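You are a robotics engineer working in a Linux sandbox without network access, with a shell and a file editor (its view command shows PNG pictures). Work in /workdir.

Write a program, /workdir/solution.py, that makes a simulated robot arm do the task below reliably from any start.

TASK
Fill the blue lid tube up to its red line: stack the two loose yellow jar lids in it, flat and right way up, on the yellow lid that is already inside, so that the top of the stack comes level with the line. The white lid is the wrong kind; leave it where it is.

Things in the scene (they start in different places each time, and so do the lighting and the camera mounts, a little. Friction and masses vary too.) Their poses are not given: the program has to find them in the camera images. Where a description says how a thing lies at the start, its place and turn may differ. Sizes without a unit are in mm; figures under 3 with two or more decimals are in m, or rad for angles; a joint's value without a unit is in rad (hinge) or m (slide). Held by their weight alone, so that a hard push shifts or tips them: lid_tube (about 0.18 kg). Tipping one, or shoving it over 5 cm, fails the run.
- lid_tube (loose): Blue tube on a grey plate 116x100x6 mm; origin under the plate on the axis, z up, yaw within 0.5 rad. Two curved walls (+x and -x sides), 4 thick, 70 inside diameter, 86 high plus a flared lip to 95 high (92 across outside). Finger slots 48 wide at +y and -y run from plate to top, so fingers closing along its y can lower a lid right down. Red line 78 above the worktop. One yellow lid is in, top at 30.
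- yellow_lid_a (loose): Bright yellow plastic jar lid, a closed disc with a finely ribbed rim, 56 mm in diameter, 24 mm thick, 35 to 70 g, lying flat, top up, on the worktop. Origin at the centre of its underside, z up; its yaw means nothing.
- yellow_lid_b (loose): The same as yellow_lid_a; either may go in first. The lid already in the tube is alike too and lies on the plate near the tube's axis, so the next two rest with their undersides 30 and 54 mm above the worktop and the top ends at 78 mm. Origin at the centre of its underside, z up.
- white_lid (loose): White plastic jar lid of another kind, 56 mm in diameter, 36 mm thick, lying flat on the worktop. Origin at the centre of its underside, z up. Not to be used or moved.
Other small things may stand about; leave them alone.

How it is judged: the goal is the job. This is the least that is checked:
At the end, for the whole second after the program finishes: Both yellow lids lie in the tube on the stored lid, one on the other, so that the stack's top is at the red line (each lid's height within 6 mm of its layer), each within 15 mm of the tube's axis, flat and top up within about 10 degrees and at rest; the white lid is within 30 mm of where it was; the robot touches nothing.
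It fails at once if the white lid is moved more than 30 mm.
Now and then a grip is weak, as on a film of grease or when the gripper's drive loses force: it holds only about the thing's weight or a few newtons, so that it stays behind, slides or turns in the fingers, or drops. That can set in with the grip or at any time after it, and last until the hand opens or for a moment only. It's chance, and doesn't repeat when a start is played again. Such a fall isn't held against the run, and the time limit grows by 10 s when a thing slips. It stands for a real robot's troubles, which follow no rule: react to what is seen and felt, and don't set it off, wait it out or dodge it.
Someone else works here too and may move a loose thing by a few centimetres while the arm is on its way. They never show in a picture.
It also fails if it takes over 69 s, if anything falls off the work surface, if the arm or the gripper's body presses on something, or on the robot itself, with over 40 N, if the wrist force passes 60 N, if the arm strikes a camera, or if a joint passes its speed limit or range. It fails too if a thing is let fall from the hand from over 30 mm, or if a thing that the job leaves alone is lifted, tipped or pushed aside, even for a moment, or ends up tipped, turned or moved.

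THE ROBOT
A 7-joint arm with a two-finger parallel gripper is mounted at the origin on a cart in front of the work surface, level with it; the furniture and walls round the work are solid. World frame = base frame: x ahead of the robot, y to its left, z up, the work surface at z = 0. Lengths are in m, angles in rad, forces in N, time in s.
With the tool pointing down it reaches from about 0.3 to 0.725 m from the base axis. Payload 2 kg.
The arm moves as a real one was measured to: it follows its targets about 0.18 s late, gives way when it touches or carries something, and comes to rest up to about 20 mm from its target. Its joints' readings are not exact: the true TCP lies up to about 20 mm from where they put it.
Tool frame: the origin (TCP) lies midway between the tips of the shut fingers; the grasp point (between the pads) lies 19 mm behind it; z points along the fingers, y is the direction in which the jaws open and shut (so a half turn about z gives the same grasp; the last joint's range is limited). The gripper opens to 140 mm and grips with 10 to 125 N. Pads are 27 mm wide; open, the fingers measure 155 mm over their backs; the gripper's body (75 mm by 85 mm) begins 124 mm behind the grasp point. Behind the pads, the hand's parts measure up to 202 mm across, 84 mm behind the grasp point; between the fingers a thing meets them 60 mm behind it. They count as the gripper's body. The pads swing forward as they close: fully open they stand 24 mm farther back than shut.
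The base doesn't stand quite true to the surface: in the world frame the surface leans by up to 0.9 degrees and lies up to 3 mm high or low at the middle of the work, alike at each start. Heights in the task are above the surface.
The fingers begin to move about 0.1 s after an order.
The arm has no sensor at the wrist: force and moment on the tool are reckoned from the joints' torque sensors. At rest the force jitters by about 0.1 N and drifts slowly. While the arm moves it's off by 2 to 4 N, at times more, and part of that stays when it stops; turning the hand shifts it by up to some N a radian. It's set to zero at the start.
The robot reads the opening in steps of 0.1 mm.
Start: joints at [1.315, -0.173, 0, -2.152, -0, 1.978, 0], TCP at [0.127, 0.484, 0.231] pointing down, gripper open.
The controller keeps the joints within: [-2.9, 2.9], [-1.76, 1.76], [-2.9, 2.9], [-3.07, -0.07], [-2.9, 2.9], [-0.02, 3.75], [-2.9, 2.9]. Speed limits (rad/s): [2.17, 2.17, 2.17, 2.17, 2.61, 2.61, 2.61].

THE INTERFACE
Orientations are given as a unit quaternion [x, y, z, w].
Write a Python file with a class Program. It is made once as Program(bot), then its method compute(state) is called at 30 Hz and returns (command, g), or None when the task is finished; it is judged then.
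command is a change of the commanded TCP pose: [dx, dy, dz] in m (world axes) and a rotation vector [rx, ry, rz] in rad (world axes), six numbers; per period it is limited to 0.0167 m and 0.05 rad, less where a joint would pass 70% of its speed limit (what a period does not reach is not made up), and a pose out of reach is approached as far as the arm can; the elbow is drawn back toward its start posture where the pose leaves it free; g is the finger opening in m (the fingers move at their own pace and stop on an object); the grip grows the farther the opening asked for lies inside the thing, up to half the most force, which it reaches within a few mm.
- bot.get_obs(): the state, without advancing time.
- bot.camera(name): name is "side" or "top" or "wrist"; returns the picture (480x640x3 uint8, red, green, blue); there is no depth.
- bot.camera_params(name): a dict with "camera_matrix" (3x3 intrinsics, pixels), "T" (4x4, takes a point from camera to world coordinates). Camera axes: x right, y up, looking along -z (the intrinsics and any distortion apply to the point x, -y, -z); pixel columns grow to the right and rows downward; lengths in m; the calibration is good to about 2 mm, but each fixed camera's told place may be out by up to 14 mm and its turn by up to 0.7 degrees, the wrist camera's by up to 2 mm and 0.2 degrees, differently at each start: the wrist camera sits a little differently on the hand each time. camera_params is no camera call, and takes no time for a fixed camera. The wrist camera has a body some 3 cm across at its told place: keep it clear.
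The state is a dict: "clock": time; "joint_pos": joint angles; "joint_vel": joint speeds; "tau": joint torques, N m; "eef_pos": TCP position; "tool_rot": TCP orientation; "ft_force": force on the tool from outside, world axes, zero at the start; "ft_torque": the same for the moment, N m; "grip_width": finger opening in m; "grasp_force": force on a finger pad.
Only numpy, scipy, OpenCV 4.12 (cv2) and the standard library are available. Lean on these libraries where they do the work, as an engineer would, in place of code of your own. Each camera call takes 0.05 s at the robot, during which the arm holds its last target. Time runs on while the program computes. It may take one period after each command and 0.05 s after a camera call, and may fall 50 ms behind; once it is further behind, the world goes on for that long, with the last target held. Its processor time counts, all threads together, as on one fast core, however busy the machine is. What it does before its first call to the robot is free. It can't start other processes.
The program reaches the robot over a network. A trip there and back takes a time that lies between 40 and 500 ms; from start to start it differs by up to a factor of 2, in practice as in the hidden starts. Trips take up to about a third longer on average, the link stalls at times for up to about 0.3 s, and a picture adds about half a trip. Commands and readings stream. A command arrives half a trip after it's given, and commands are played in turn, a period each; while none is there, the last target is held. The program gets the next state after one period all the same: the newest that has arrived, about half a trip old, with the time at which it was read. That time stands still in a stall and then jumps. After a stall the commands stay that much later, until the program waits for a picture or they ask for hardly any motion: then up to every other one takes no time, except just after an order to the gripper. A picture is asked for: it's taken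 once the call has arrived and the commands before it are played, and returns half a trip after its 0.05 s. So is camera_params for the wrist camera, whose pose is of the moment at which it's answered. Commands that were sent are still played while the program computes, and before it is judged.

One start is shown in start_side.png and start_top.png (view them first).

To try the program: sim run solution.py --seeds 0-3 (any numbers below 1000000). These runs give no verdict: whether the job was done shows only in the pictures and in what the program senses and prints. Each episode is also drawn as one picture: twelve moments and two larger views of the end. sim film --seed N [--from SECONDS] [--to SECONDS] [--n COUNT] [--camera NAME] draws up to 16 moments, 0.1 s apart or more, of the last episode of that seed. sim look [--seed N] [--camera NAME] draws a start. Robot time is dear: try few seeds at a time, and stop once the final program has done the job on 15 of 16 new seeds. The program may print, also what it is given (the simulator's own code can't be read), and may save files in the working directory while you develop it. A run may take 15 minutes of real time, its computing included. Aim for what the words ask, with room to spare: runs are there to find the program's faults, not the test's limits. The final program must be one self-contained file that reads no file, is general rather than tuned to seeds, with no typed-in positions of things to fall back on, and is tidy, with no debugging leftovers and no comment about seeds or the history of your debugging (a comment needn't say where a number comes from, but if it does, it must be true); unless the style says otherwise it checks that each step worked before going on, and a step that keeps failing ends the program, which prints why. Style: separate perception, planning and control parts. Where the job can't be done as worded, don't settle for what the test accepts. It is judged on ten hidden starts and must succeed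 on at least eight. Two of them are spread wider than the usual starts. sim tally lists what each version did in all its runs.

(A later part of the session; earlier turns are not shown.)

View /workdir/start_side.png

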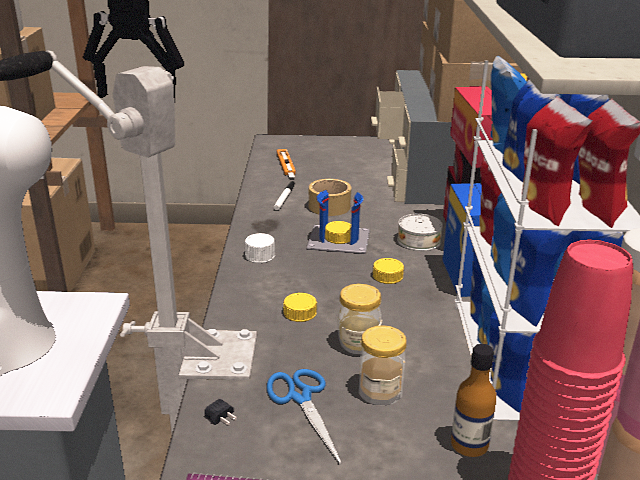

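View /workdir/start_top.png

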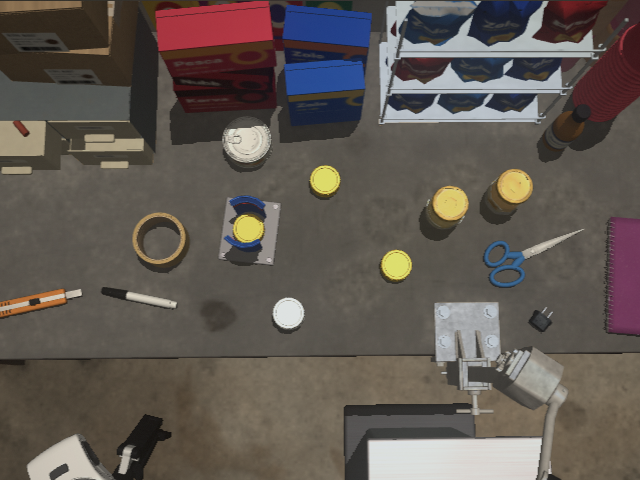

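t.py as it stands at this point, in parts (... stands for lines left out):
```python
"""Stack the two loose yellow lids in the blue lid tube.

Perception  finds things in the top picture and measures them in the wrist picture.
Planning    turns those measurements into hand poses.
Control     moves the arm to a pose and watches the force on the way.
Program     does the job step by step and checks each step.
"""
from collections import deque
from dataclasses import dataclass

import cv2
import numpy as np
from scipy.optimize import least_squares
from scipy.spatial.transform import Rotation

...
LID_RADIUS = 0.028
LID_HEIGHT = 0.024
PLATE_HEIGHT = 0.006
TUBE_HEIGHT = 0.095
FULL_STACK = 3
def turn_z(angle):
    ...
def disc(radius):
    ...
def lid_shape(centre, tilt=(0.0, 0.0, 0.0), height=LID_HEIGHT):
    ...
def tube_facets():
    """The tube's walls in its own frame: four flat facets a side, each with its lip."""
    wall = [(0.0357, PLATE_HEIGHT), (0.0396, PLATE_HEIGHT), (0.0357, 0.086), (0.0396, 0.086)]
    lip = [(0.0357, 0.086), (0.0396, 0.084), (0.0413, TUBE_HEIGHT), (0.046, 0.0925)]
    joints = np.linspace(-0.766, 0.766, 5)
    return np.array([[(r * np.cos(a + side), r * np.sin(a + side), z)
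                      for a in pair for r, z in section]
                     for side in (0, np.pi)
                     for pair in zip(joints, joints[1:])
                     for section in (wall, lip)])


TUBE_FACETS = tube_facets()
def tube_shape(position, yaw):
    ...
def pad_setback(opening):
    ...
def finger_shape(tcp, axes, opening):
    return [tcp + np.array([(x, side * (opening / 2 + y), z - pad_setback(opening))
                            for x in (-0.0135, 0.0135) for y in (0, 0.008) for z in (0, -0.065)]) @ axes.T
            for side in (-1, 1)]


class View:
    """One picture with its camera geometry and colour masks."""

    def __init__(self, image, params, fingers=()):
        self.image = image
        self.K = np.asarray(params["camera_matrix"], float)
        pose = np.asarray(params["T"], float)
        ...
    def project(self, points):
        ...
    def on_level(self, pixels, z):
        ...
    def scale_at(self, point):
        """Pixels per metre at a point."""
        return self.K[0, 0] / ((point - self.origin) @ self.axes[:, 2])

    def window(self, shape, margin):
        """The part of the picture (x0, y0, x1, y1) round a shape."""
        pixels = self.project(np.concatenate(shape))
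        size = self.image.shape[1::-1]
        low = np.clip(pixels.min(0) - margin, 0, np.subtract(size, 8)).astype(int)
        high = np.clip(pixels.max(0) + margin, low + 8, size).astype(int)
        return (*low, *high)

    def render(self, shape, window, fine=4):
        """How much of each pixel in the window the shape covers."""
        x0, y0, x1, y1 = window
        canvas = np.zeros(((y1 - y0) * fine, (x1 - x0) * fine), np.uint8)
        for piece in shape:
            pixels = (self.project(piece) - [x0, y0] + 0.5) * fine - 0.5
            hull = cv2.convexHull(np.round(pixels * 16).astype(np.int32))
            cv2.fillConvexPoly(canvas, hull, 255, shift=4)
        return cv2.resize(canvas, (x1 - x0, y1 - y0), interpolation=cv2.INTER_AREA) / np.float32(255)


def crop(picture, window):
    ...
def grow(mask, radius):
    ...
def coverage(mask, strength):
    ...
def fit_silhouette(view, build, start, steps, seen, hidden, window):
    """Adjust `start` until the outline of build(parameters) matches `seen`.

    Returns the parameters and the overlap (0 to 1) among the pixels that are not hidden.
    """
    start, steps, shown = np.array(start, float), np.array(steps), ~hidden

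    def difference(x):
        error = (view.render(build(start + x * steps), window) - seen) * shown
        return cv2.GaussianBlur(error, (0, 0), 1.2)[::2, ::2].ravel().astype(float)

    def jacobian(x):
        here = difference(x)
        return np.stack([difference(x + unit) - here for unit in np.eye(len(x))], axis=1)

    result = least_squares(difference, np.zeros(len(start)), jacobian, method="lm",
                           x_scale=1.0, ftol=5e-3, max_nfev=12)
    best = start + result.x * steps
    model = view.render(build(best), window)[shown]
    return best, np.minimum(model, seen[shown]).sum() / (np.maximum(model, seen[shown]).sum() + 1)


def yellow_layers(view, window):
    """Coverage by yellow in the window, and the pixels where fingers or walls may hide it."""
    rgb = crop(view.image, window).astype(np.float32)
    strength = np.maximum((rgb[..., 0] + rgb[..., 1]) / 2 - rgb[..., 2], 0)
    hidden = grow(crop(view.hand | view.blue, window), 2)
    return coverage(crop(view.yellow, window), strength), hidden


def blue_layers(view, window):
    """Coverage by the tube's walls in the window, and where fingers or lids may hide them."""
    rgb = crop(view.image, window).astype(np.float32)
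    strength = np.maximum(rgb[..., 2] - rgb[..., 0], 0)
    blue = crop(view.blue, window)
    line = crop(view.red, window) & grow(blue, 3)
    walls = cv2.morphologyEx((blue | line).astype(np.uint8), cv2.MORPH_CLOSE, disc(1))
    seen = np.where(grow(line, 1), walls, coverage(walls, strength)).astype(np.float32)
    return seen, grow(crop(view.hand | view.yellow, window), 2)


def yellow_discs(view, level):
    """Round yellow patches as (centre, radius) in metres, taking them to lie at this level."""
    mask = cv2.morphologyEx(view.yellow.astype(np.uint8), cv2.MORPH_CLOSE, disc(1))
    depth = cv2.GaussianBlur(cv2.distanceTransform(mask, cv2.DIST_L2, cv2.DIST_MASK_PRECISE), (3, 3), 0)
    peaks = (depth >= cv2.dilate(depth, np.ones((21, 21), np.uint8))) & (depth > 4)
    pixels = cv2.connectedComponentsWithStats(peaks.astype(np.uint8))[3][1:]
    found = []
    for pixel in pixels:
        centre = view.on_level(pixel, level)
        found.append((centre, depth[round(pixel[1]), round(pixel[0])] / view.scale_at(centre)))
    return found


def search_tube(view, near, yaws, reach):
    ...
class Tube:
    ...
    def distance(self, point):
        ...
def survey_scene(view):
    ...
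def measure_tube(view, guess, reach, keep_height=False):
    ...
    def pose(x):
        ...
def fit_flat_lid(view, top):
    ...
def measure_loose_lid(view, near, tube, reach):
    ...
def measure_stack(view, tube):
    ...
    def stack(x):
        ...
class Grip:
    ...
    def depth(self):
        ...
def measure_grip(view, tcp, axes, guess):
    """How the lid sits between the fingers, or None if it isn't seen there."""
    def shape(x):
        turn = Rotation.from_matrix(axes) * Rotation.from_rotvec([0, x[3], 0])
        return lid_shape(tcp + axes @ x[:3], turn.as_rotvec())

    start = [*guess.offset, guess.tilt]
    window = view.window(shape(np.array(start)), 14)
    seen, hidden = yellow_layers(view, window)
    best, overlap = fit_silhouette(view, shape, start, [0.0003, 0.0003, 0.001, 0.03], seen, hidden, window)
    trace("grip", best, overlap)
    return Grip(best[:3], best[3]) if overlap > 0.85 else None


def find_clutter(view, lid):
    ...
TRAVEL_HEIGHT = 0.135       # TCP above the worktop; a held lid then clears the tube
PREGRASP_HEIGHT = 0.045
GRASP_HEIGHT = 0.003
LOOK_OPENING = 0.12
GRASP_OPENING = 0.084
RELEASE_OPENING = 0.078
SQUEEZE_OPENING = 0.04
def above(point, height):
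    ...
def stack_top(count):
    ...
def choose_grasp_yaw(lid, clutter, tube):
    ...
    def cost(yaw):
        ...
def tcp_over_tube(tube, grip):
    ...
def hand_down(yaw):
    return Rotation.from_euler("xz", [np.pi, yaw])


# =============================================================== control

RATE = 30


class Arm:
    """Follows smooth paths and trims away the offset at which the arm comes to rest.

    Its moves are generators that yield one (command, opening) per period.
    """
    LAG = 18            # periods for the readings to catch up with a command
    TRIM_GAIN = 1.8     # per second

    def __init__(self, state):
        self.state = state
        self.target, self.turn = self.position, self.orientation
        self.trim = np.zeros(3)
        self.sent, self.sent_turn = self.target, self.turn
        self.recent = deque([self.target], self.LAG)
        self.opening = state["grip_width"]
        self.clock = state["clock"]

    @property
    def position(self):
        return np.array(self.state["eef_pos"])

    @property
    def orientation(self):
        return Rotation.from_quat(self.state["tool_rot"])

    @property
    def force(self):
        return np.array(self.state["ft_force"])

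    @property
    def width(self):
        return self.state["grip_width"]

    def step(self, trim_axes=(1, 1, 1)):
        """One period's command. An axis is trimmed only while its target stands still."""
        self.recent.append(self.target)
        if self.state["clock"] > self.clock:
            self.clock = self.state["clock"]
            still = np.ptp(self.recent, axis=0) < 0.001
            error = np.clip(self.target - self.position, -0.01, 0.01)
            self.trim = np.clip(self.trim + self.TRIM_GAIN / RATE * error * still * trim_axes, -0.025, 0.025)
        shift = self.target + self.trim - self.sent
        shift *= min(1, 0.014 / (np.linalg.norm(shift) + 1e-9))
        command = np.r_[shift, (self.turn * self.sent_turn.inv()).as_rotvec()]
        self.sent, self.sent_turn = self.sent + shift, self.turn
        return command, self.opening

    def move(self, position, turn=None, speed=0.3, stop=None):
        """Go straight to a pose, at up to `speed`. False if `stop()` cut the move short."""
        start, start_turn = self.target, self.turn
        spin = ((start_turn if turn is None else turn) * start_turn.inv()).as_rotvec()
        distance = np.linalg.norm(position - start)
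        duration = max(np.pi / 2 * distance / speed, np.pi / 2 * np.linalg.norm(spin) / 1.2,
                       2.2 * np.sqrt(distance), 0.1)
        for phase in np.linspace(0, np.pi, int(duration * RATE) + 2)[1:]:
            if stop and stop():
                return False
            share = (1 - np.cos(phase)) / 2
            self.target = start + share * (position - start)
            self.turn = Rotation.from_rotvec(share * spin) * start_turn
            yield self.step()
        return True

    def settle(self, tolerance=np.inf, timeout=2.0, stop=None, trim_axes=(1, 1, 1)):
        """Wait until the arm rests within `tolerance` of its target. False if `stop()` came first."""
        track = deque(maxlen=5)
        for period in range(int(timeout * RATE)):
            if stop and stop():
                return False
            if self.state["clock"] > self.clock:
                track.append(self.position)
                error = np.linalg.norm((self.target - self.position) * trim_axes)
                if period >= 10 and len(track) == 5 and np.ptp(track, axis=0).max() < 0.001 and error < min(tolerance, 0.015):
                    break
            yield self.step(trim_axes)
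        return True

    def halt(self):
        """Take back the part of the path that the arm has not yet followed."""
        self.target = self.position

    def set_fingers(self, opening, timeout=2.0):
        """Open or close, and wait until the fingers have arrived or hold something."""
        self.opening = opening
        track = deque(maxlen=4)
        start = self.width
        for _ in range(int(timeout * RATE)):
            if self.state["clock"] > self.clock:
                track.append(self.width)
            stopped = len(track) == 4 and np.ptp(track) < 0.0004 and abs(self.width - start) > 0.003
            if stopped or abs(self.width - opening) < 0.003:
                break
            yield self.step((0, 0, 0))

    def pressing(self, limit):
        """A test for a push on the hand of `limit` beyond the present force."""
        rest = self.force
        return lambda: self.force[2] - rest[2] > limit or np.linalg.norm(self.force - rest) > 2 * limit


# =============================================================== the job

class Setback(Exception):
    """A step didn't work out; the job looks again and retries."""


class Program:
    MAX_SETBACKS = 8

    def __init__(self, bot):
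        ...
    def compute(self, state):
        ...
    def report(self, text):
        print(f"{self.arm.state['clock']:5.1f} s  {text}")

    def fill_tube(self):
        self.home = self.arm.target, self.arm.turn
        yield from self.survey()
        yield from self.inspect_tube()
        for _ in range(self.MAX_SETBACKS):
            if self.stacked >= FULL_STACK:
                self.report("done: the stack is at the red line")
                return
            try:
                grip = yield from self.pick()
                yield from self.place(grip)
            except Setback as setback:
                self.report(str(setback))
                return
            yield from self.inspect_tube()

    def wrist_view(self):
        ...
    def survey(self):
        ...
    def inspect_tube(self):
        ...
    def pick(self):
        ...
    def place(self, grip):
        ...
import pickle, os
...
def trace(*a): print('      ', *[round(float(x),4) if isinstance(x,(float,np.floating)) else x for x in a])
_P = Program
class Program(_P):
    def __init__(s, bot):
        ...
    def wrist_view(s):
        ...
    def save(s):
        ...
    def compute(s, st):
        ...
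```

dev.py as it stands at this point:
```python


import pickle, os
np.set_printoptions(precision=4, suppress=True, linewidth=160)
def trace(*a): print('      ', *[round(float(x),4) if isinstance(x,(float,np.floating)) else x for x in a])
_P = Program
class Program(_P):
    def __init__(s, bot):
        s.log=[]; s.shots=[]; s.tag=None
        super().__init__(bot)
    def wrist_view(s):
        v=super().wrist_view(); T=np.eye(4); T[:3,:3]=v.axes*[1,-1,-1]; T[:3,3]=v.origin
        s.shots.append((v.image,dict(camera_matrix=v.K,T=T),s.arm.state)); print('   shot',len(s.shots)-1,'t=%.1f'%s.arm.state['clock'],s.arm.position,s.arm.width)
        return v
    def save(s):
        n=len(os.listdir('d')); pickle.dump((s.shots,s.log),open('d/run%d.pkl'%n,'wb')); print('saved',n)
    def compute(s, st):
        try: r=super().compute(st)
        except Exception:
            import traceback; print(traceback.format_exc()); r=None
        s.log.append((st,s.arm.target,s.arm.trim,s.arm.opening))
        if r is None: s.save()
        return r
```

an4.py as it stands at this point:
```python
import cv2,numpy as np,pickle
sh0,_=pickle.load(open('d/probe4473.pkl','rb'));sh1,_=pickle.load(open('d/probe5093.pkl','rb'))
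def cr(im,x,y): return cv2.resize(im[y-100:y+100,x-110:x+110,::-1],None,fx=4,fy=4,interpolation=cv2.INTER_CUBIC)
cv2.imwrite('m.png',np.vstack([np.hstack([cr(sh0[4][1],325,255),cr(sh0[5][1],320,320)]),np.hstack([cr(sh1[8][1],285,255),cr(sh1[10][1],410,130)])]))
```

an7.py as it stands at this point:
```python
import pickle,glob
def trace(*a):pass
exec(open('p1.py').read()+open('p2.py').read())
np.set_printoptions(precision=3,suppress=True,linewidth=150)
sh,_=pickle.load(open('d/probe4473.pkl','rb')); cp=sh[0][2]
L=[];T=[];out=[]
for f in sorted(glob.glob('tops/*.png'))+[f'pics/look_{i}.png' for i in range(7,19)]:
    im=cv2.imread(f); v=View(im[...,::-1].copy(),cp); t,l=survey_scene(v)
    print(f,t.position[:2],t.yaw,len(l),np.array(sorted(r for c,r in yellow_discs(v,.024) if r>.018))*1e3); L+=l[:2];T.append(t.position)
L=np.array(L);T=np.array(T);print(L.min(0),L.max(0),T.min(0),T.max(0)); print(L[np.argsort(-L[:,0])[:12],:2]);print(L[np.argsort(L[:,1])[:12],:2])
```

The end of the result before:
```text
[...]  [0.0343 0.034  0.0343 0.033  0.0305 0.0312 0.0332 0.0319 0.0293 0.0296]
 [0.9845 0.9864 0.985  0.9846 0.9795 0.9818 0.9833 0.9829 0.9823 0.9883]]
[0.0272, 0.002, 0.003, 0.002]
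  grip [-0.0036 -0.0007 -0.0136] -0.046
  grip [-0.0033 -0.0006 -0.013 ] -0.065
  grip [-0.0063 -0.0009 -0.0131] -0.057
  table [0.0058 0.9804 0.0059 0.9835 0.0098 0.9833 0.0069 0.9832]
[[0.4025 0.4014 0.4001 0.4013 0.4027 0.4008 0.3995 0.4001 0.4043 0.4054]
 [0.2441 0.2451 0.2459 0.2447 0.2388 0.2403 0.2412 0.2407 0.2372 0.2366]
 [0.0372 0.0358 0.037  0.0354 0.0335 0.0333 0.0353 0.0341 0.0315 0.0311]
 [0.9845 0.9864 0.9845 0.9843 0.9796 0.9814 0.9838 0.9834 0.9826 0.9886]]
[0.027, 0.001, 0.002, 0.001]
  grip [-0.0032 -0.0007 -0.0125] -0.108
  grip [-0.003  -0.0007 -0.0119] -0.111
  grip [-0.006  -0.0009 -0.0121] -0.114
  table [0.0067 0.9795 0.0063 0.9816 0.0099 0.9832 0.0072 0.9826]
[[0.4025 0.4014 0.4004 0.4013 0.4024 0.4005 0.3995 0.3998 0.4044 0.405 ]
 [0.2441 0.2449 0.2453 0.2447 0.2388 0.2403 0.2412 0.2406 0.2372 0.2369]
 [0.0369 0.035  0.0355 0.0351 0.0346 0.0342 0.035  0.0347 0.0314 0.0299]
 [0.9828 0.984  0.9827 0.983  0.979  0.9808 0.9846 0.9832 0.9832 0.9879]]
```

```bash
cd /workdir; cat > solution.py <<'E'
"""Stack the two loose yellow lids in the blue lid tube.

Perception  finds things in the top picture and measures them in the wrist picture.
Planning    turns those measurements into hand poses.
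Control     moves the arm to a pose and watches the force on the way.
Program     does the job step by step and checks each step.

Things are measured from the hand, so errors in the joint readings mostly cancel.
"""
from collections import deque
from dataclasses import dataclass

import cv2
import numpy as np
from scipy.optimize import least_squares
from scipy.spatial.transform import Rotation

cv2.setNumThreads(1)

LID_RADIUS = 0.028
LID_HEIGHT = 0.024
PLATE_HEIGHT = 0.006
TUBE_HEIGHT = 0.095
FULL_STACK = 3


def above(point, height):
    return point + [0, 0, height]


def apart(a, b):
    """The level distance between two points."""
    return np.linalg.norm((a - b)[:2])


def turn_z(angle):
    return Rotation.from_euler("z", angle).as_matrix()


def stack_top(count):
    return PLATE_HEIGHT + count * LID_HEIGHT


def pad_setback(opening):
    """How far the fingertips stand behind the TCP; they swing on links about 0.1 m long."""
    return 0.1 * (1 - np.sqrt(1 - (opening / 0.2 - 0.05) ** 2))


# ====================================================== perception: models
# A shape is a list of convex pieces, each an array of points.

def lid_shape(centre, turn=Rotation.identity(), height=LID_HEIGHT):
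    """A lid's outline with its bevels, from the middle of its body. Ribs make it look slim."""
    angles = np.linspace(0, 2 * np.pi, 32, endpoint=False)
    rings = [(0.0254, height / 2), (0.0274, height / 2 - 0.004),
             (0.0274, 0.0018 - height / 2), (0.0256, -height / 2)]
    points = np.concatenate([np.c_[r * np.cos(angles), r * np.sin(angles), np.full(len(angles), z)]
                             for r, z in rings])
    return [turn.apply(points) + centre]


def tube_facets():
    """The tube's walls in its own frame: four flat facets a side, each with its lip."""
    wall = [(0.0352, PLATE_HEIGHT), (0.039, PLATE_HEIGHT), (0.0352, 0.086), (0.039, 0.086)]
    lip = [(0.0352, 0.086), (0.039, 0.084), (0.0407, TUBE_HEIGHT), (0.0453, 0.0925)]
    joints = np.linspace(-0.766, 0.766, 5)
    return np.array([[(r * np.cos(a + side), r * np.sin(a + side), z)
                      for a in pair for r, z in section]
                     for side in (0, np.pi)
                     for pair in zip(joints, joints[1:])
                     for section in (wall, lip)])


TUBE_FACETS = tube_facets()


@dataclass
class Tube:
    position: np.ndarray    # under the plate, on the axis
    yaw: float

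    def shape(self):
        return TUBE_FACETS @ turn_z(self.yaw).T + self.position

    def stack_shape(self, top):
        """The lids inside as one body; `top` is the middle of its top, from the tube's origin."""
        height = max(top[2] - PLATE_HEIGHT, LID_HEIGHT / 2)
        return lid_shape(above(self.position + top, -height / 2), height=height)


@dataclass
class Hand:
    tcp: np.ndarray
    turn: Rotation
    opening: float

    def pad_shape(self):
        back = pad_setback(self.opening)
        return [self.tcp + self.turn.apply([(x, side * (self.opening / 2 + y), z - back)
                                            for x in (-0.0135, 0.0135) for y in (0, 0.008)
                                            for z in (0, -0.065)])
                for side in (-1, 1)]


@dataclass
class Grip:
    offset: np.ndarray      # the middle of the lid in the tool frame
    tilt: float             # its turn about the closing direction

    def shape(self, hand):
        return lid_shape(hand.tcp + hand.turn.apply(self.offset),
                         hand.turn * Rotation.from_rotvec([0, self.tilt, 0]))


# ==================================================== perception: pictures

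def disc(radius):
    return cv2.getStructuringElement(cv2.MORPH_ELLIPSE, (2 * radius + 1,) * 2)


def grow(mask, radius):
    return cv2.dilate(mask.astype(np.uint8), disc(radius)) > 0


def fill_cracks(mask):
    return cv2.morphologyEx(mask.astype(np.uint8), cv2.MORPH_CLOSE, disc(1))


def crop(picture, window):
    x0, y0, x1, y1 = window
    return picture[y0:y1, x0:x1]


def coverage(mask, strength):
    """A mask with sub-pixel edges, placed where the colour's strength is half way."""
    solid = fill_cracks(mask)
    edge = cv2.morphologyEx(solid, cv2.MORPH_GRADIENT, disc(1)) > 0
    low, high = cv2.erode(strength, disc(2)), cv2.dilate(strength, disc(2))
    return np.where(edge, (strength - low) / (high - low + 1), solid).astype(np.float32)


class View:
    """One picture with its camera geometry and colour masks."""

    def __init__(self, image, camera_matrix, pose, hand=None):
        self.image = image
        self.size = np.array(image.shape[1::-1])
        self.K = np.asarray(camera_matrix, float)
        self.axes = np.asarray(pose)[:3, :3] * [1, -1, -1]
        self.origin = np.asarray(pose)[:3, 3]
        self.hand = hand
        hsv = cv2.cvtColor(image, cv2.COLOR_RGB2HSV)
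        hue, saturation, value = cv2.split(hsv)
        self.yellow = cv2.inRange(hsv, (15, 95, 55), (42, 255, 255)) > 0
        self.blue = cv2.inRange(hsv, (98, 50, 45), (141, 255, 255)) > 0
        self.red = ((hue < 9) | (hue > 141)) & (saturation > 70)
        self.fingers = value < 42
        if hand:
            pads = self.render(hand.pad_shape(), (0, 0, *self.size), fine=1)
            self.fingers |= grow(pads > 0, 3) & ~self.blue & ~self.yellow & (value < 110)

    def project(self, points):
        local = (np.asarray(points) - self.origin) @ self.axes @ self.K.T
        return local[..., :2] / local[..., 2:]

    def index(self, points):
        """The (rows, columns) at which points are seen."""
        return tuple(np.clip(self.project(points), 0, self.size - 1).round().astype(int).T[::-1])

    def on_level(self, pixel, z):
        """The point at height z that is seen at this pixel."""
        ray = self.axes @ np.linalg.solve(self.K, [*pixel, 1.0])
        return self.origin + ray * (z - self.origin[2]) / ray[2]

    def scale_at(self, point):
        """Pixels per metre at a point."""
        return self.K[0, 0] / ((point - self.origin) @ self.axes[:, 2])

    def window(self, shape, margin):
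        """The part of the picture (x0, y0, x1, y1) round a shape."""
        pixels = self.project(np.concatenate(shape))
        low = np.clip(pixels.min(0) - margin, 0, self.size - 8).astype(int)
        high = np.clip(pixels.max(0) + margin, low + 8, self.size).astype(int)
        return (*low, *high)

    def render(self, shape, window, fine=4):
        """How much of each pixel in the window the shape covers."""
        x0, y0, x1, y1 = window
        canvas = np.zeros(((y1 - y0) * fine, (x1 - x0) * fine), np.uint8)
        for piece in shape:
            pixels = np.clip((self.project(piece) - [x0, y0] + 0.5) * fine - 0.5, -9999, 9999)
            cv2.fillConvexPoly(canvas, cv2.convexHull(np.round(pixels * 16).astype(np.int32)), 255, shift=4)
        return cv2.resize(canvas, (x1 - x0, y1 - y0), interpolation=cv2.INTER_AREA) / np.float32(255)

    def lid_layers(self, window):
        """Coverage by yellow in the window, and the pixels where fingers or walls may hide it."""
        red, green, blue = cv2.split(crop(self.image, window).astype(np.float32))
        seen = coverage(crop(self.yellow, window), np.maximum((red + green) / 2 - blue, 0))
        return seen, grow(crop(self.fingers | self.blue, window), 2)

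    def wall_layers(self, window):
        """Coverage by the tube's walls in the window, and where fingers or lids may hide them."""
        red, _, blue = cv2.split(crop(self.image, window).astype(np.float32))
        line = crop(self.red, window) & grow(crop(self.blue, window), 3)
        walls = fill_cracks(crop(self.blue, window) | line)
        seen = np.where(grow(line, 1), walls, coverage(walls, np.maximum(blue - red, 0)))
        return seen, grow(crop(self.fingers | self.yellow, window), 2)

    def fit(self, build, start, steps, window, seen, hidden):
        """Adjust `start` until the outline of build(parameters) matches `seen`.

        Returns the parameters and the overlap (0 to 1) among the pixels that are not hidden.
        """
        start, steps, shown = np.array(start, float), np.array(steps), ~hidden

        def difference(x):
            error = (self.render(build(start + x * steps), window) - seen) * shown
            return cv2.GaussianBlur(error, (0, 0), 1.2)[::2, ::2].ravel().astype(float)

        def jacobian(x):
            here = difference(x)
            return np.stack([difference(x + unit) - here for unit in np.eye(len(x))], axis=1)

        result = least_squares(difference, np.zeros(len(start)), jacobian, method="lm",
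                               x_scale=1.0, ftol=5e-3, max_nfev=12)
        best = start + result.x * steps
        model = self.render(build(best), window)[shown]
        return best, np.minimum(model, seen[shown]).sum() / (np.maximum(model, seen[shown]).sum() + 1)


# ====================================================== perception: things

def yellow_discs(view, level):
    """Round yellow patches as (centre, radius) in metres, taking them to lie at this level."""
    inset = cv2.distanceTransform(fill_cracks(view.yellow), cv2.DIST_L2, cv2.DIST_MASK_PRECISE)
    inset = cv2.GaussianBlur(inset, (3, 3), 0)
    peaks = (inset >= cv2.dilate(inset, np.ones((21, 21), np.uint8))) & (inset > 4)
    pixels = cv2.connectedComponentsWithStats(peaks.astype(np.uint8))[3][1:]
    centres = [view.on_level(pixel, level) for pixel in pixels]
    return [(centre, inset[view.index(centre)] / view.scale_at(centre)) for centre in centres]


def search_tube(view, near, yaws, reach):
    """The best match of the tube's outline within about `reach` of `near`: (score, tube)."""
    window = view.window(Tube(near, 0.0).shape(), reach * view.scale_at(near) + 10)
    seen, hidden = view.wall_layers(window)
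    votes = np.where(hidden, 0, 1.5 * seen - 0.5).astype(np.float32)
    middle = above(near, 0.8 * TUBE_HEIGHT)
    best = -np.inf, Tube(near, 0.0)
    for yaw in yaws:
        shape = Tube(near, yaw).shape()
        patch = view.window(shape, 1)
        template = view.render(shape, patch, fine=1)
        if np.any(np.greater(template.shape, votes.shape)):
            continue
        _, score, _, corner = cv2.minMaxLoc(cv2.matchTemplate(votes, template, cv2.TM_CCORR))
        score /= template.sum() + 1
        if score > best[0]:
            pixel = view.project(middle) + corner + window[:2] - patch[:2]
            best = score, Tube(near + view.on_level(pixel, middle[2]) - middle, yaw)
    return best


def survey_scene(view):
    """The tube and the likely loose lids in the top picture, the likeliest first.

    A loose lid has a lid's size and the colour of the one in the tube; jar tops have neither.
    """
    discs = [(centre, radius) for centre, radius in yellow_discs(view, LID_HEIGHT)
             if 0.012 < radius < 0.03 and np.linalg.norm(centre[:2]) < 0.8]
    matches = [(*search_tube(view, centre * [1, 1, 0], np.arange(-0.75, 0.76, 0.125), 0.015), centre)
               for centre, _ in discs]
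    score, tube, stored = max(matches, key=lambda match: match[0], default=(0, None, None))
    if score < 0.3:
        return None, []
    smooth = cv2.medianBlur(view.image, 9).astype(float)

    def tint(point):
        colour = smooth[view.index(point)]
        return colour / colour.sum()

    ranked = sorted(((abs(radius - 0.0265) / 0.002 + np.linalg.norm(tint(centre) - tint(stored)) / 0.02, centre)
                     for centre, radius in discs if apart(centre, tube.position) > 0.04),
                    key=lambda lid: lid[0])
    trace("ranked", ranked)
    return tube, [centre * [1, 1, 0] for misfit, centre in ranked if misfit < 5]


def measure_tube(view, guess, reach, keep_height=False):
    """The tube in a wrist picture, or None if it isn't seen within about `reach` of the guess."""
    _, rough = search_tube(view, guess.position, guess.yaw + np.arange(-0.45, 0.46, 0.09), reach)
    window = view.window(rough.shape(), 14)
    seen, hidden = view.wall_layers(window)
    free = 3 if keep_height else 4

    def tube(x):
        return Tube(np.array([x[0], x[1], guess.position[2] if keep_height else x[3]]), x[2])

    best, overlap = view.fit(lambda x: tube(x).shape(),
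                             [*rough.position[:2], rough.yaw, rough.position[2]][:free],
                             [0.0004, 0.0004, 0.01, 0.0015][:free], window, seen, hidden)
    trace("tube", best, overlap, seen[~hidden].sum())
    return tube(best) if overlap > 0.72 and seen[~hidden].sum() > 500 else None


def measure_stack(view, tube):
    """How many lids are in the tube, the middle of the top one, and whether it lies flat."""
    window = view.window(tube.stack_shape([0, 0, TUBE_HEIGHT]), 12)
    top, overlap = view.fit(tube.stack_shape, [0, 0, stack_top(2)], [0.0004, 0.0004, 0.002],
                            window, *view.lid_layers(window))
    trace("stack", top, overlap)
    count = int(np.clip(round((top[2] - PLATE_HEIGHT) / LID_HEIGHT), 1, FULL_STACK))
    flat = overlap > 0.93 and abs(top[2] - stack_top(count)) < 0.008 and np.hypot(*top[:2]) < 0.013
    return count, above(tube.position + top * [1, 1, 0], stack_top(count) - LID_HEIGHT / 2), flat


def measure_loose_lid(view, near, tube, reach):
    """The middle of the loose lid closest to `near`, or None if none lies within `reach`."""
    level = tube.position[2] + LID_HEIGHT / 2
    discs = [centre for centre, radius in yellow_discs(view, level + 0.008)
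             if 0.018 < radius < 0.033 and apart(centre, tube.position) > 0.045 and apart(centre, near) < reach]
    for centre in sorted(discs, key=lambda centre: apart(centre, near)):
        start = above(centre, -0.008)
        window = view.window(lid_shape(start), 8)
        lid, overlap = view.fit(lid_shape, start, [0.0004, 0.0004, 0.002], window, *view.lid_layers(window))
        trace("lid", lid, overlap)
        if overlap > 0.9 and abs(lid[2] - level) < 0.02:
            return lid
    return None


def measure_grip(view, guess, tube):
    """How the lid sits between the fingers, or None if it isn't seen there."""
    def grip(x):
        return Grip(x[:3], x[3])

    window = view.window(guess.shape(view.hand), 14)
    seen, hidden = view.lid_layers(window)
    hidden |= grow(view.render(tube.stack_shape([0, 0, stack_top(2)]), window, fine=1) > 0, 8)
    best, overlap = view.fit(lambda x: grip(x).shape(view.hand), [*guess.offset, guess.tilt],
                             [0.0003, 0.0003, 0.001, 0.03], window, seen, hidden)
    trace("grip", best, overlap)
    return grip(best) if overlap > 0.8 else None


def find_clutter(view, lid):
    """Points on the worktop round the lid where something other than worktop is seen."""
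    steps = np.arange(-0.12, 0.121, 0.003)
    around = np.array([(x, y, 0) for x in steps for y in steps if np.hypot(x, y) > LID_RADIUS + 0.009])
    around += above(lid, -LID_HEIGHT / 2)
    around = around[~grow(view.fingers, 3)[view.index(around)]]
    colours = cv2.blur(view.image, (3, 3))[view.index(around)].astype(float)
    brightness = colours.mean(axis=1)
    tint = colours / (brightness[:, None] + 1)
    plain = np.linalg.norm(tint - np.median(tint, axis=0), axis=1) < 0.16
    plain &= brightness < 1.3 * np.percentile(brightness, 70)
    return around[~plain]


# ================================================================ planning

TRAVEL_HEIGHT = 0.135       # of the TCP above the worktop; a held lid then clears the tube
PREGRASP_HEIGHT = 0.04      # above the grasp
TIP_CLEARANCE = 0.006       # between the fingertips and the lid's underside
LOOK_OPENING = 0.12
GRASP_OPENING = 0.084
RELEASE_OPENING = 0.08
SQUEEZE_OPENING = 0.04
MAX_LEAN_IN_TUBE = 0.12     # keeps the pads inside the finger slots
FORWARD_LIMIT = 0.705       # the hand stays short of the furniture along the back

# The hand and wrist as balls (x, y, z, radius) in the tool frame: fingertips, knuckles,
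# gripper body, camera, wrist, and the bracket that sticks out of the last link.
HAND_BALLS = np.array([(0, -0.042, -0.01, 0.014), (0, 0.042, -0.01, 0.014),
                       (0, -0.065, -0.1, 0.02), (0, 0.065, -0.1, 0.02),
                       (0, 0, -0.15, 0.043), (-0.066, 0, -0.222, 0.02),
                       (0, 0, -0.26, 0.05), (0.055, 0.055, -0.27, 0.032)])


def hand_down(yaw, lean=0.0):
    """The hand pointing down; `lean` tips the wrist back about the closing direction."""
    return Rotation.from_euler("yxz", np.stack(np.broadcast_arrays(lean, np.pi, yaw), axis=-1))


def plan_grasp(lid, clutter, tube):
    """The (yaw, lean) that keeps the hand clear of other things and of the furniture."""
    yaws, leans = np.arange(-1.55, 1.56, 0.05), np.arange(0, 0.31, 0.05)
    points = np.r_[clutter, tube.shape().reshape(-1, 3)] - lid

    def crowding(yaw):
        across, along = np.abs(points @ turn_z(yaw))[:, :2].T
        gap = np.hypot(np.maximum(across - 0.018, 0), np.maximum(along - 0.072, 0))
        return np.exp(-gap / 0.007).sum()

    yaw, lean = (grid.ravel() for grid in np.meshgrid(yaws, leans))
    forward = hand_down(yaw, lean).as_matrix()[:, 0] @ HAND_BALLS[:, :3].T + HAND_BALLS[:, 3] + lid[0]
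    cost = (np.tile([crowding(angle) for angle in yaws], len(leans))
            + 10 * np.exp((forward - FORWARD_LIMIT) / 0.005).sum(axis=1)
            + 2 * abs(yaw - tube.yaw) + 20 * lean)
    return yaw[cost.argmin()], lean[cost.argmin()]


def grasp_pose(lid, yaw, lean):
    """(TCP, orientation, expected grip) for a grasp of the lid whose middle is at `lid`."""
    depth = LID_HEIGHT / 2 - TIP_CLEARANCE + pad_setback(2 * LID_RADIUS) - 0.0135 * np.sin(lean)
    turn = hand_down(yaw, lean)
    return lid + turn.apply([0, 0, depth]), turn, Grip(np.array([0, 0, -depth]), -lean)


def setdown_pose(spot, yaw, grip, max_lean):
    """(TCP, orientation) at which the held lid, as level as may be, just touches `spot`."""
    lean = np.clip(-grip.tilt, -max_lean, max_lean)
    slant = abs(grip.tilt + lean)
    turn = hand_down(yaw, lean)
    middle = above(spot, LID_HEIGHT / 2 * np.cos(slant) + 0.9 * LID_RADIUS * np.sin(slant))
    return middle - turn.apply(grip.offset), turn


def at_height(point, z):
    return np.array([point[0], point[1], z])


# ================================================================= control

RATE = 30
LEVEL, EXACT, LOOSE = (1, 1, 0), (1, 1, 1), (0, 0, 0)     # the axes that are trimmed


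class Arm:
    """Follows smooth paths and trims away the offset at which the arm comes to rest.

    Its moves are generators that yield one (command, opening) per period.
    """
    LAG = 16            # periods for the readings to catch up with a command
    TRIM_GAIN = 2.0     # per second

    def __init__(self, state):
        self.state = state
        self.clock = state["clock"]
        self.target, self.turn = self.position, self.orientation
        self.sent, self.sent_turn = self.target, self.turn
        self.trim = np.zeros(3)
        self.recent = deque([self.target], self.LAG)
        self.opening = self.width

    @property
    def position(self):
        return np.array(self.state["eef_pos"])

    @property
    def orientation(self):
        return Rotation.from_quat(self.state["tool_rot"])

    @property
    def force(self):
        return np.array(self.state["ft_force"])

    @property
    def width(self):
        return self.state["grip_width"]

    @property
    def fresh(self):
        return self.state["clock"] > self.clock

    def step(self, axes):
        """One period's command. An axis is trimmed only while its target stands still."""
        self.recent.append(self.target)
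        if self.fresh:
            still = np.ptp(self.recent, axis=0) < 0.003
            error = np.clip(self.target - self.position, -0.01, 0.01)
            self.trim = np.clip(self.trim + self.TRIM_GAIN / RATE * error * still * axes, -0.02, 0.02)
        self.clock = self.state["clock"]
        shift = self.target + self.trim - self.sent
        shift *= min(1, 0.014 / (np.linalg.norm(shift) + 1e-9))
        command = np.r_[shift, (self.turn * self.sent_turn.inv()).as_rotvec()]
        self.sent, self.sent_turn = self.sent + shift, self.turn
        return command, self.opening

    def move(self, position, turn=None, speed=0.35, axes=LOOSE, stop=None):
        """Go straight to a pose, at up to `speed`. False if `stop()` cut the move short."""
        start, start_turn = self.target, self.turn
        spin = ((start_turn if turn is None else turn) * start_turn.inv()).as_rotvec()
        distance, angle = np.linalg.norm(position - start), np.linalg.norm(spin)
        duration = max(np.pi / 2 * distance / speed, np.pi / 2 * angle / 1.2, 2.2 * np.sqrt(distance))
        for phase in np.linspace(0, np.pi, int(duration * RATE) + 2)[1:]:
            if stop and stop():
                return False
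            share = (1 - np.cos(phase)) / 2
            self.target = start + share * (position - start)
            self.turn = Rotation.from_rotvec(share * spin) * start_turn
            if axes == LOOSE:
                self.trim = 0.9 * self.trim
            yield self.step(axes)
        return True

    def settle(self, axes=LOOSE, tolerance=0.003, timeout=2.0, stop=None):
        """Wait until the arm rests, within `tolerance` on `axes`. False if `stop()` came first."""
        track = deque(maxlen=5)
        for period in range(int(timeout * RATE)):
            if stop and stop():
                return False
            if self.fresh:
                track.append(self.position)
                error = self.target - self.position
                resting = period >= 10 and len(track) == 5 and np.ptp(track, axis=0).max() < 0.001
                if resting and np.linalg.norm(error) < 0.02 and np.linalg.norm(error * axes) < tolerance:
                    break
            yield self.step(axes)
        return True

    def halt(self):
        """Take back the part of the path that the arm has not yet followed."""
        self.target = self.position

    def set_fingers(self, opening, timeout=1.5):
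        """Open or close, and wait until the fingers have arrived or stopped on something."""
        self.opening = opening
        start, track = self.width, deque(maxlen=4)
        for _ in range(int(timeout * RATE)):
            if self.fresh:
                track.append(self.width)
            stopped = len(track) == 4 and np.ptp(track) < 0.0004 and abs(self.width - start) > 0.003
            if stopped or abs(self.width - opening) < 0.003:
                break
            yield self.step(LOOSE)

    def touch_test(self, limit):
        """A test for a push on the hand: `limit` upward or twice that in all, from now."""
        rest = self.force
        return lambda: self.force[2] - rest[2] > limit or np.linalg.norm(self.force - rest) > 2 * limit

    def empty(self):
        """Whether the squeezing fingers have closed past a lid's width."""
        return self.width < 2 * LID_RADIUS - 0.009


# ================================================================= the job

class Setback(Exception):
    """A step didn't work out; the job looks again and retries."""


class Program:
    MAX_SETBACKS = 8
    MAX_LOOKS = 4

    def __init__(self, bot):
        self.bot = bot
        self.arm = Arm(bot.get_obs())
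        self.home = self.arm.target, self.arm.turn
        wrist = bot.camera_params("wrist")
        self.wrist_matrix = wrist["camera_matrix"]
        self.wrist_mount = np.linalg.solve(self.tool_pose(), wrist["T"])
        self.tube = None
        self.lids = []          # where loose lids are expected
        self.stacked = None     # lids lying flat in the tube; None when it needs another look
        self.crooked = None     # the middle of a lid that is in the tube but not flat
        self.job = self.fill_tube()

    def compute(self, state):
        self.arm.state = state
        return next(self.job, None)

    def report(self, text):
        print(f"{self.arm.state['clock']:5.1f} s  {text}")

    def tool_pose(self):
        pose = np.eye(4)
        pose[:3, :3], pose[:3, 3] = self.arm.orientation.as_matrix(), self.arm.position
        return pose

    def wrist_view(self):
        image = self.bot.camera("wrist")
        arm = self.arm
        arm.state = self.bot.get_obs()
        return View(image, self.wrist_matrix, self.tool_pose() @ self.wrist_mount,
                    Hand(arm.position, arm.orientation, arm.width))

    def hover(self, point):
        """The place at travel height over a point."""
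        return at_height(point, self.tube.position[2] + TRAVEL_HEIGHT)

    def rise(self, stop=None):
        return self.arm.move(self.hover(self.arm.target), speed=0.2, stop=stop)

    def fill_tube(self):
        setbacks = 0
        while self.stacked != FULL_STACK:
            try:
                yield from self.next_step()
            except Setback as setback:
                setbacks += 1
                self.report(f"setback: {setback}")
                if setbacks > self.MAX_SETBACKS:
                    self.report(f"giving up after {setbacks} setbacks, the last being: {setback}")
                    return
        self.report("done: the stack is at the red line")

    def next_step(self):
        """Each step starts and ends with the hand empty and at travel height or above."""
        if self.tube is None:
            yield from self.survey()
        elif self.stacked is None:
            yield from self.inspect_tube()
        elif self.crooked is not None:
            lid, self.crooked = self.crooked, None
            yield from self.transfer(lid, self.tube.yaw, 0.0)
        elif self.lids:
            yield from self.transfer(*(yield from self.approach_lid()))
        else:
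            yield from self.survey()

    def survey(self):
        """Find the tube and the lids from above, with the arm out of the way."""
        if apart(self.arm.target, self.home[0]) > 0.01:
            yield from self.arm.move(*self.home)
            yield from self.arm.settle()
        top = self.bot.camera_params("top")
        rough, lids = survey_scene(View(self.bot.camera("top"), top["camera_matrix"], top["T"]))
        if rough is None:
            raise Setback("the tube isn't seen from above")
        self.tube = rough
        yield from self.inspect_tube(stand_back=0.02)
        self.lids = [lid + self.tube.position - rough.position for lid in lids[:FULL_STACK - self.stacked + 1]]
        if not self.lids and self.stacked < FULL_STACK and self.crooked is None:
            raise Setback("no loose yellow lid is seen")

    def inspect_tube(self, stand_back=0.0):
        """Measure the tube and the stack in it with the hand open above them."""
        arm = self.arm
        self.stacked = None
        for _ in range(self.MAX_LOOKS):
            arm.opening = LOOK_OPENING
            yield from arm.move(self.hover(self.tube.position - [stand_back, 0, 0]), hand_down(self.tube.yaw))
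            yield from arm.settle()
            view = self.wrist_view()
            self.tube, stand_back = measure_tube(view, self.tube, 0.09), 0.0
            if self.tube is None:
                break
            if apart(self.tube.position, arm.position) < 0.045:
                count, lid, flat = measure_stack(view, self.tube)
                if flat or count == 1:
                    self.stacked, self.crooked = count, None
                else:
                    self.stacked, self.crooked = count - 1, lid
                self.report(f"{count} in the tube" + ("" if self.crooked is None else ", the top one crooked"))
                return
        self.tube = None
        raise Setback("the tube isn't where it was expected")

    def approach_lid(self):
        """Bring the open fingers just above the next loose lid: (its middle, yaw, lean)."""
        arm = self.arm
        near = self.lids.pop(0)
        arm.opening = LOOK_OPENING
        yield from arm.move(self.hover(near), hand_down(*plan_grasp(near, np.empty((0, 3)), self.tube)))
        yield from arm.settle()
        view = self.wrist_view()
        lid = measure_loose_lid(view, near, self.tube, 0.2)
        if lid is None:
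            raise Setback("no loose lid lies where one was expected")
        yaw, lean = plan_grasp(lid, find_clutter(view, lid), self.tube)
        trace("plan", yaw, lean)
        if apart(lid, near) < 0.05:
            tcp, turn, _ = grasp_pose(lid, yaw, lean)
            arm.opening = GRASP_OPENING
            yield from arm.move(above(self.hover(tcp), -0.015), turn)
            bump = arm.touch_test(10)
            clear = ((yield from arm.move(above(tcp, PREGRASP_HEIGHT), speed=0.15, axes=LEVEL, stop=bump))
                     and (yield from arm.settle(LEVEL, 0.004, stop=bump)))
            closer = measure_loose_lid(self.wrist_view(), lid, self.tube, 0.012) if clear else None
            if closer is not None:
                return closer, yaw, lean
            arm.halt()
            yield from self.rise()
        self.lids.insert(0, lid)
        raise Setback("the lid isn't where it was expected, or the way down to it is blocked")

    def transfer(self, lid, yaw, lean):
        """Take the lid below the hand and lay it on the stack."""
        arm = self.arm
        try:
            grip = yield from self.grasp(lid, yaw, lean)
            grip = yield from self.lift(lid, yaw, grip)
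            yield from self.insert(lid, yaw, grip)
        except Setback:
            last_seen = arm.position
            arm.halt()
            yield from arm.set_fingers(RELEASE_OPENING)
            yield from self.rise()
            if apart(last_seen, self.tube.position) < 0.07:
                self.stacked = None
            self.lids.insert(0, last_seen)
            raise
        yield from arm.set_fingers(RELEASE_OPENING)
        yield from self.rise()
        self.stacked = None

    def grasp(self, lid, yaw, lean):
        arm = self.arm
        tcp, turn, grip = grasp_pose(lid, yaw, lean)
        arm.opening = GRASP_OPENING
        bump = arm.touch_test(7)
        clear = ((yield from arm.move(tcp, turn, speed=0.08, axes=LEVEL, stop=bump))
                 and (yield from arm.settle(EXACT, timeout=1.2, stop=bump)))
        if not clear:
            if arm.position[2] > tcp[2] + 0.006:
                raise Setback("the fingers met something on the way down")
            arm.target = above(arm.position, 0.006)
        trace("at grasp", arm.position - tcp, arm.force)
        yield from arm.set_fingers(SQUEEZE_OPENING)
        trace("closed", arm.width, arm.state["grasp_force"], arm.position - tcp)
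        if abs(arm.width - 2 * LID_RADIUS) > 0.007:
            raise Setback(f"the fingers closed to {arm.width * 1000:.0f} mm, which is no lid's width")
        return grip

    def lift(self, lid, yaw, expected):
        """Lift the lid and see how it sits; put it back if it has slid or turned."""
        arm = self.arm
        if not ((yield from self.rise(arm.empty)) and (yield from arm.settle(stop=arm.empty))):
            raise Setback("the lid slipped out on the way up")
        grip = measure_grip(self.wrist_view(), expected, self.tube) or expected
        if grip.offset[2] > expected.offset[2] + 0.009 or abs(grip.tilt - expected.tilt) > 0.35:
            yield from self.put_back(lid, yaw, grip)
            raise Setback("the lid has slid in the fingers")
        return Grip(grip.offset, expected.tilt)

    def put_back(self, lid, yaw, grip):
        tcp, turn = setdown_pose(above(lid, -LID_HEIGHT / 2), yaw, grip, 0.3)
        yield from self.arm.move(self.hover(tcp), turn)
        yield from self.lower(tcp)

    def insert(self, origin, origin_yaw, grip):
        """Line the held lid up with the tube and lower it on to the stack."""
        arm = self.arm

        def pose():
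            return setdown_pose(above(self.tube.position, stack_top(self.stacked)),
                                self.tube.yaw, grip, MAX_LEAN_IN_TUBE)

        def check_held():
            if arm.empty():
                raise Setback("the lid slipped out on the way to the tube")

        tcp, turn = pose()
        yield from arm.move(self.hover(tcp), turn, stop=arm.empty)
        for _ in range(self.MAX_LOOKS):
            entry = at_height(tcp, min(self.hover(tcp)[2], tcp[2] + TUBE_HEIGHT + 0.014 - stack_top(self.stacked)))
            yield from arm.move(entry, turn, speed=0.15, axes=LEVEL, stop=arm.empty)
            yield from arm.settle(LEVEL, 0.004, 1.5, arm.empty)
            check_held()
            view = self.wrist_view()
            tube = measure_tube(view, self.tube, 0.07, keep_height=True)
            measure_grip(view, grip, self.tube)
            if tube is None:
                break
            self.tube = tube
            tcp, turn = pose()
            if apart(tcp, arm.position) > 0.006 or (turn * arm.turn.inv()).magnitude() > 0.08:
                continue
            yield from self.lower(tcp)
            check_held()
            trace("placed", arm.position - tcp, arm.force)
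            if arm.position[2] < tcp[2] + 0.015:
                return
            self.report("the lid met something on the way in")
            yield from self.rise()
        yield from self.rise()
        yield from self.put_back(origin, origin_yaw, grip)
        self.stacked = None
        raise Setback("the lid couldn't be lined up with the tube")

    def lower(self, tcp):
        """Lower the held lid until it touches, or until a little past where it should."""
        arm = self.arm
        touch = arm.touch_test(5)

        def stop():
            return touch() or arm.empty()

        if not ((yield from arm.move(above(tcp, 0.006), speed=0.08, axes=LEVEL, stop=stop))
                and (yield from arm.move(above(tcp, -0.004), speed=0.03, axes=LEVEL, stop=stop))
                and (yield from arm.settle(EXACT, 0.005, 1.0, stop))):
            arm.halt()
E
cat > dev.py <<'E'


import pickle, os
np.set_printoptions(precision=4, suppress=True, linewidth=160)
def trace(*a): print('      ', *[round(float(x),4) if isinstance(x,(float,np.floating)) else x for x in a])
_P = Program
class Program(_P):
    def __init__(s, bot):
        s.log=[]; s.shots=[]; s.tag=None
        super().__init__(bot)
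    def wrist_view(s):
        v=super().wrist_view(); T=np.eye(4); T[:3,:3]=v.axes*[1,-1,-1]; T[:3,3]=v.origin
        s.shots.append((v.image,dict(camera_matrix=v.K,T=T),s.arm.state)); print('   shot',len(s.shots)-1,'t=%.1f'%s.arm.state['clock'],s.arm.position,round(s.arm.width,4),round(s.arm.state['grasp_force']))
        return v
    def save(s):
        if s.tag is None: s.tag=len(os.listdir('d')); print('saved',s.tag)
        pickle.dump((s.shots,s.log),open('d/run%d.pkl'%s.tag,'wb'))
    def compute(s, st):
        try: r=super().compute(st)
        except Exception:
            import traceback; print(traceback.format_exc()); r=None
        s.log.append((st,s.arm.target,s.arm.trim,s.arm.opening))
        if r is None or st['clock']>67 and s.tag is None: s.save()
        return r
E
cp solution.py work.py; cat work.py dev.py > t.py
cat > an10.py <<'E'
exec(open('t.py').read())
import glob
sh,_=pickle.load(open('d/probe4473.pkl','rb')); cp=sh[0][2]
def trace(n,r): print(np.array([x[0] for x in r]).round(1),end=' ')
for f in sorted(glob.glob('tops/*.png')):
    t,l=survey_scene(View(cv2.imread(f)[...,::-1].copy(),cp['camera_matrix'],cp['T'])); print(f[5:8],t.position[:2].round(2),[tuple(x[:2].round(2).tolist()) for x in l])
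for x in (.6,.62,.64,.66,.68,.7): print(x,plan_grasp(np.array([x,.15,.012]),np.empty((0,3)),Tube(np.array([.5,.35,0]),.3)))
E
python3 an10.py
```

```text
[0.1 0.2] 100 [0.47 0.42] [(0.45, 0.28), (0.58, 0.35)]
[ 0.2  0.6 14.1] 101 [0.56 0.29] [(0.6, 0.13), (0.39, 0.23)]
[0.2 0.4 9.4] 102 [0.42 0.29] [(0.68, 0.24), (0.44, 0.17)]
[ 0.1  0.6 11.3] 103 [0.43 0.27] [(0.39, 0.38), (0.6, 0.32)]
[0.5 0.7 8.2] 104 [0.54 0.34] [(0.44, 0.44), (0.55, 0.18)]
[ 0.3  0.4 12.8] 105 [0.47 0.34] [(0.47, 0.08), (0.43, 0.22)]
[0.5 0.7 7.2] 106 [0.63 0.27] [(0.41, 0.23), (0.42, 0.39)]
[ 0.   0.3 14.6] 107 [0.51 0.32] [(0.42, 0.13), (0.64, 0.14)]
[ 0.4  1.2 10.4] 108 [0.52 0.35] [(0.46, 0.2), (0.6, 0.1)]
[ 0.4  0.6 11. ] 109 [0.51 0.39] [(0.52, 0.27), (0.4, 0.18)]
[0.3 0.3 6.8] 110 [0.5  0.41] [(0.43, 0.17), (0.56, 0.29)]
[0.8 0.9 6.6] 111 [0.53 0.26] [(0.4, 0.22), (0.46, 0.08)]
[0.3 0.3 9. ] 112 [0.46 0.39] [(0.35, 0.32), (0.54, 0.28)]
[ 0.6  0.8 13.8] 113 [0.56 0.39] [(0.47, 0.21), (0.39, 0.33)]
[ 0.3  0.5 12.7] 114 [0.55 0.28] [(0.43, 0.22), (0.41, 0.35)]
[ 1.2  1.4 12.8] 115 [0.45 0.34] [(0.46, 0.1), (0.6, 0.18)]
[0.2 0.3] 116 [0.5  0.37] [(0.62, 0.13), (0.43, 0.15)]
[0.1 0.6 8. ] 117 [0.54 0.38] [(0.54, 0.27), (0.35, 0.33)]
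[ 0.5  0.7 10.2] 118 [0.44 0.36] [(0.53, 0.17), (0.64, 0.23)]
[ 0.2  0.5 11.9] 119 [0.55 0.33] [(0.46, 0.15), (0.42, 0.32)]
[ 0.2  0.4  2.3 14.3] 120 [0.47 0.41] [(0.6, 0.12), (0.49, 0.28), (0.51, 0.06)]
[0.4 0.6 8.1] 121 [0.55 0.28] [(0.66, 0.19), (0.39, 0.41)]
[0.3 0.5 9.3] 122 [0.55 0.39] [(0.47, 0.27), (0.53, 0.17)]
[0.1 0.8 7.5] 123 [0.56 0.37] [(0.45, 0.23), (0.56, 0.23)]
[ 0.1  0.4 11.2] 124 [0.42 0.37] [(0.45, 0.25), (0.35, 0.25)]
[0.4 0.7] 125 [0.56 0.33] [(0.4, 0.26), (0.67, 0.07)]
[0.3 0.4 8.5] 126 [0.55 0.33] [(0.49, 0.19), (0.43, 0.3)]
[0.2 0.2 7. ] 127 [0.62 0.25] [(0.49, 0.34), (0.67, 0.12)]
[0.5 0.6 7.7] 128 [0.54 0.28] [(0.41, 0.41), (0.68, 0.22)]
[0.3 1. ] 129 [0.51 0.39] [(0.39, 0.32), (0.51, 0.15)]
[0.3 0.5] 130 [0.58 0.39] [(0.57, 0.26), (0.47, 0.3)]
[0.2 0.3] 131 [0.48 0.39] [(0.4, 0.22), (0.67, 0.14)]
[2.7 2.9 7.8] 132 [0.6  0.31] [(0.65, 0.22), (0.43, 0.25)]
[1.3 1.5] 133 [0.47 0.31] [(0.57, 0.16), (0.37, 0.43)]
[ 0.3  0.7 10.2] 134 [0.43 0.36] [(0.5, 0.24), (0.41, 0.13)]
[0.3 0.6] 135 [0.51 0.27] [(0.49, 0.4), (0.64, 0.11)]
[0.3 0.9] 136 [0.42 0.38] [(0.5, 0.14), (0.65, 0.13)]
[ 0.4  0.6 12.6] 137 [0.57 0.28] [(0.44, 0.26), (0.64, 0.1)]
[0.3 0.3] 138 [0.55 0.32] [(0.38, 0.27), (0.39, 0.36)]
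[0.2 0.4 8.9] 139 [0.44 0.37] [(0.45, 0.2), (0.55, 0.28)]
0.6 (np.float64(-0.04999999999999871), np.float64(0.0))
0.62 (np.float64(-0.349999999999999), np.float64(0.0))
0.64 (np.float64(-0.44999999999999907), np.float64(0.05))
0.66 (np.float64(-0.29999999999999893), np.float64(0.15000000000000002))
0.68 (np.float64(1.3322676295501878e-15), np.float64(0.30000000000000004))
0.7 (np.float64(1.3322676295501878e-15), np.float64(0.30000000000000004))
```

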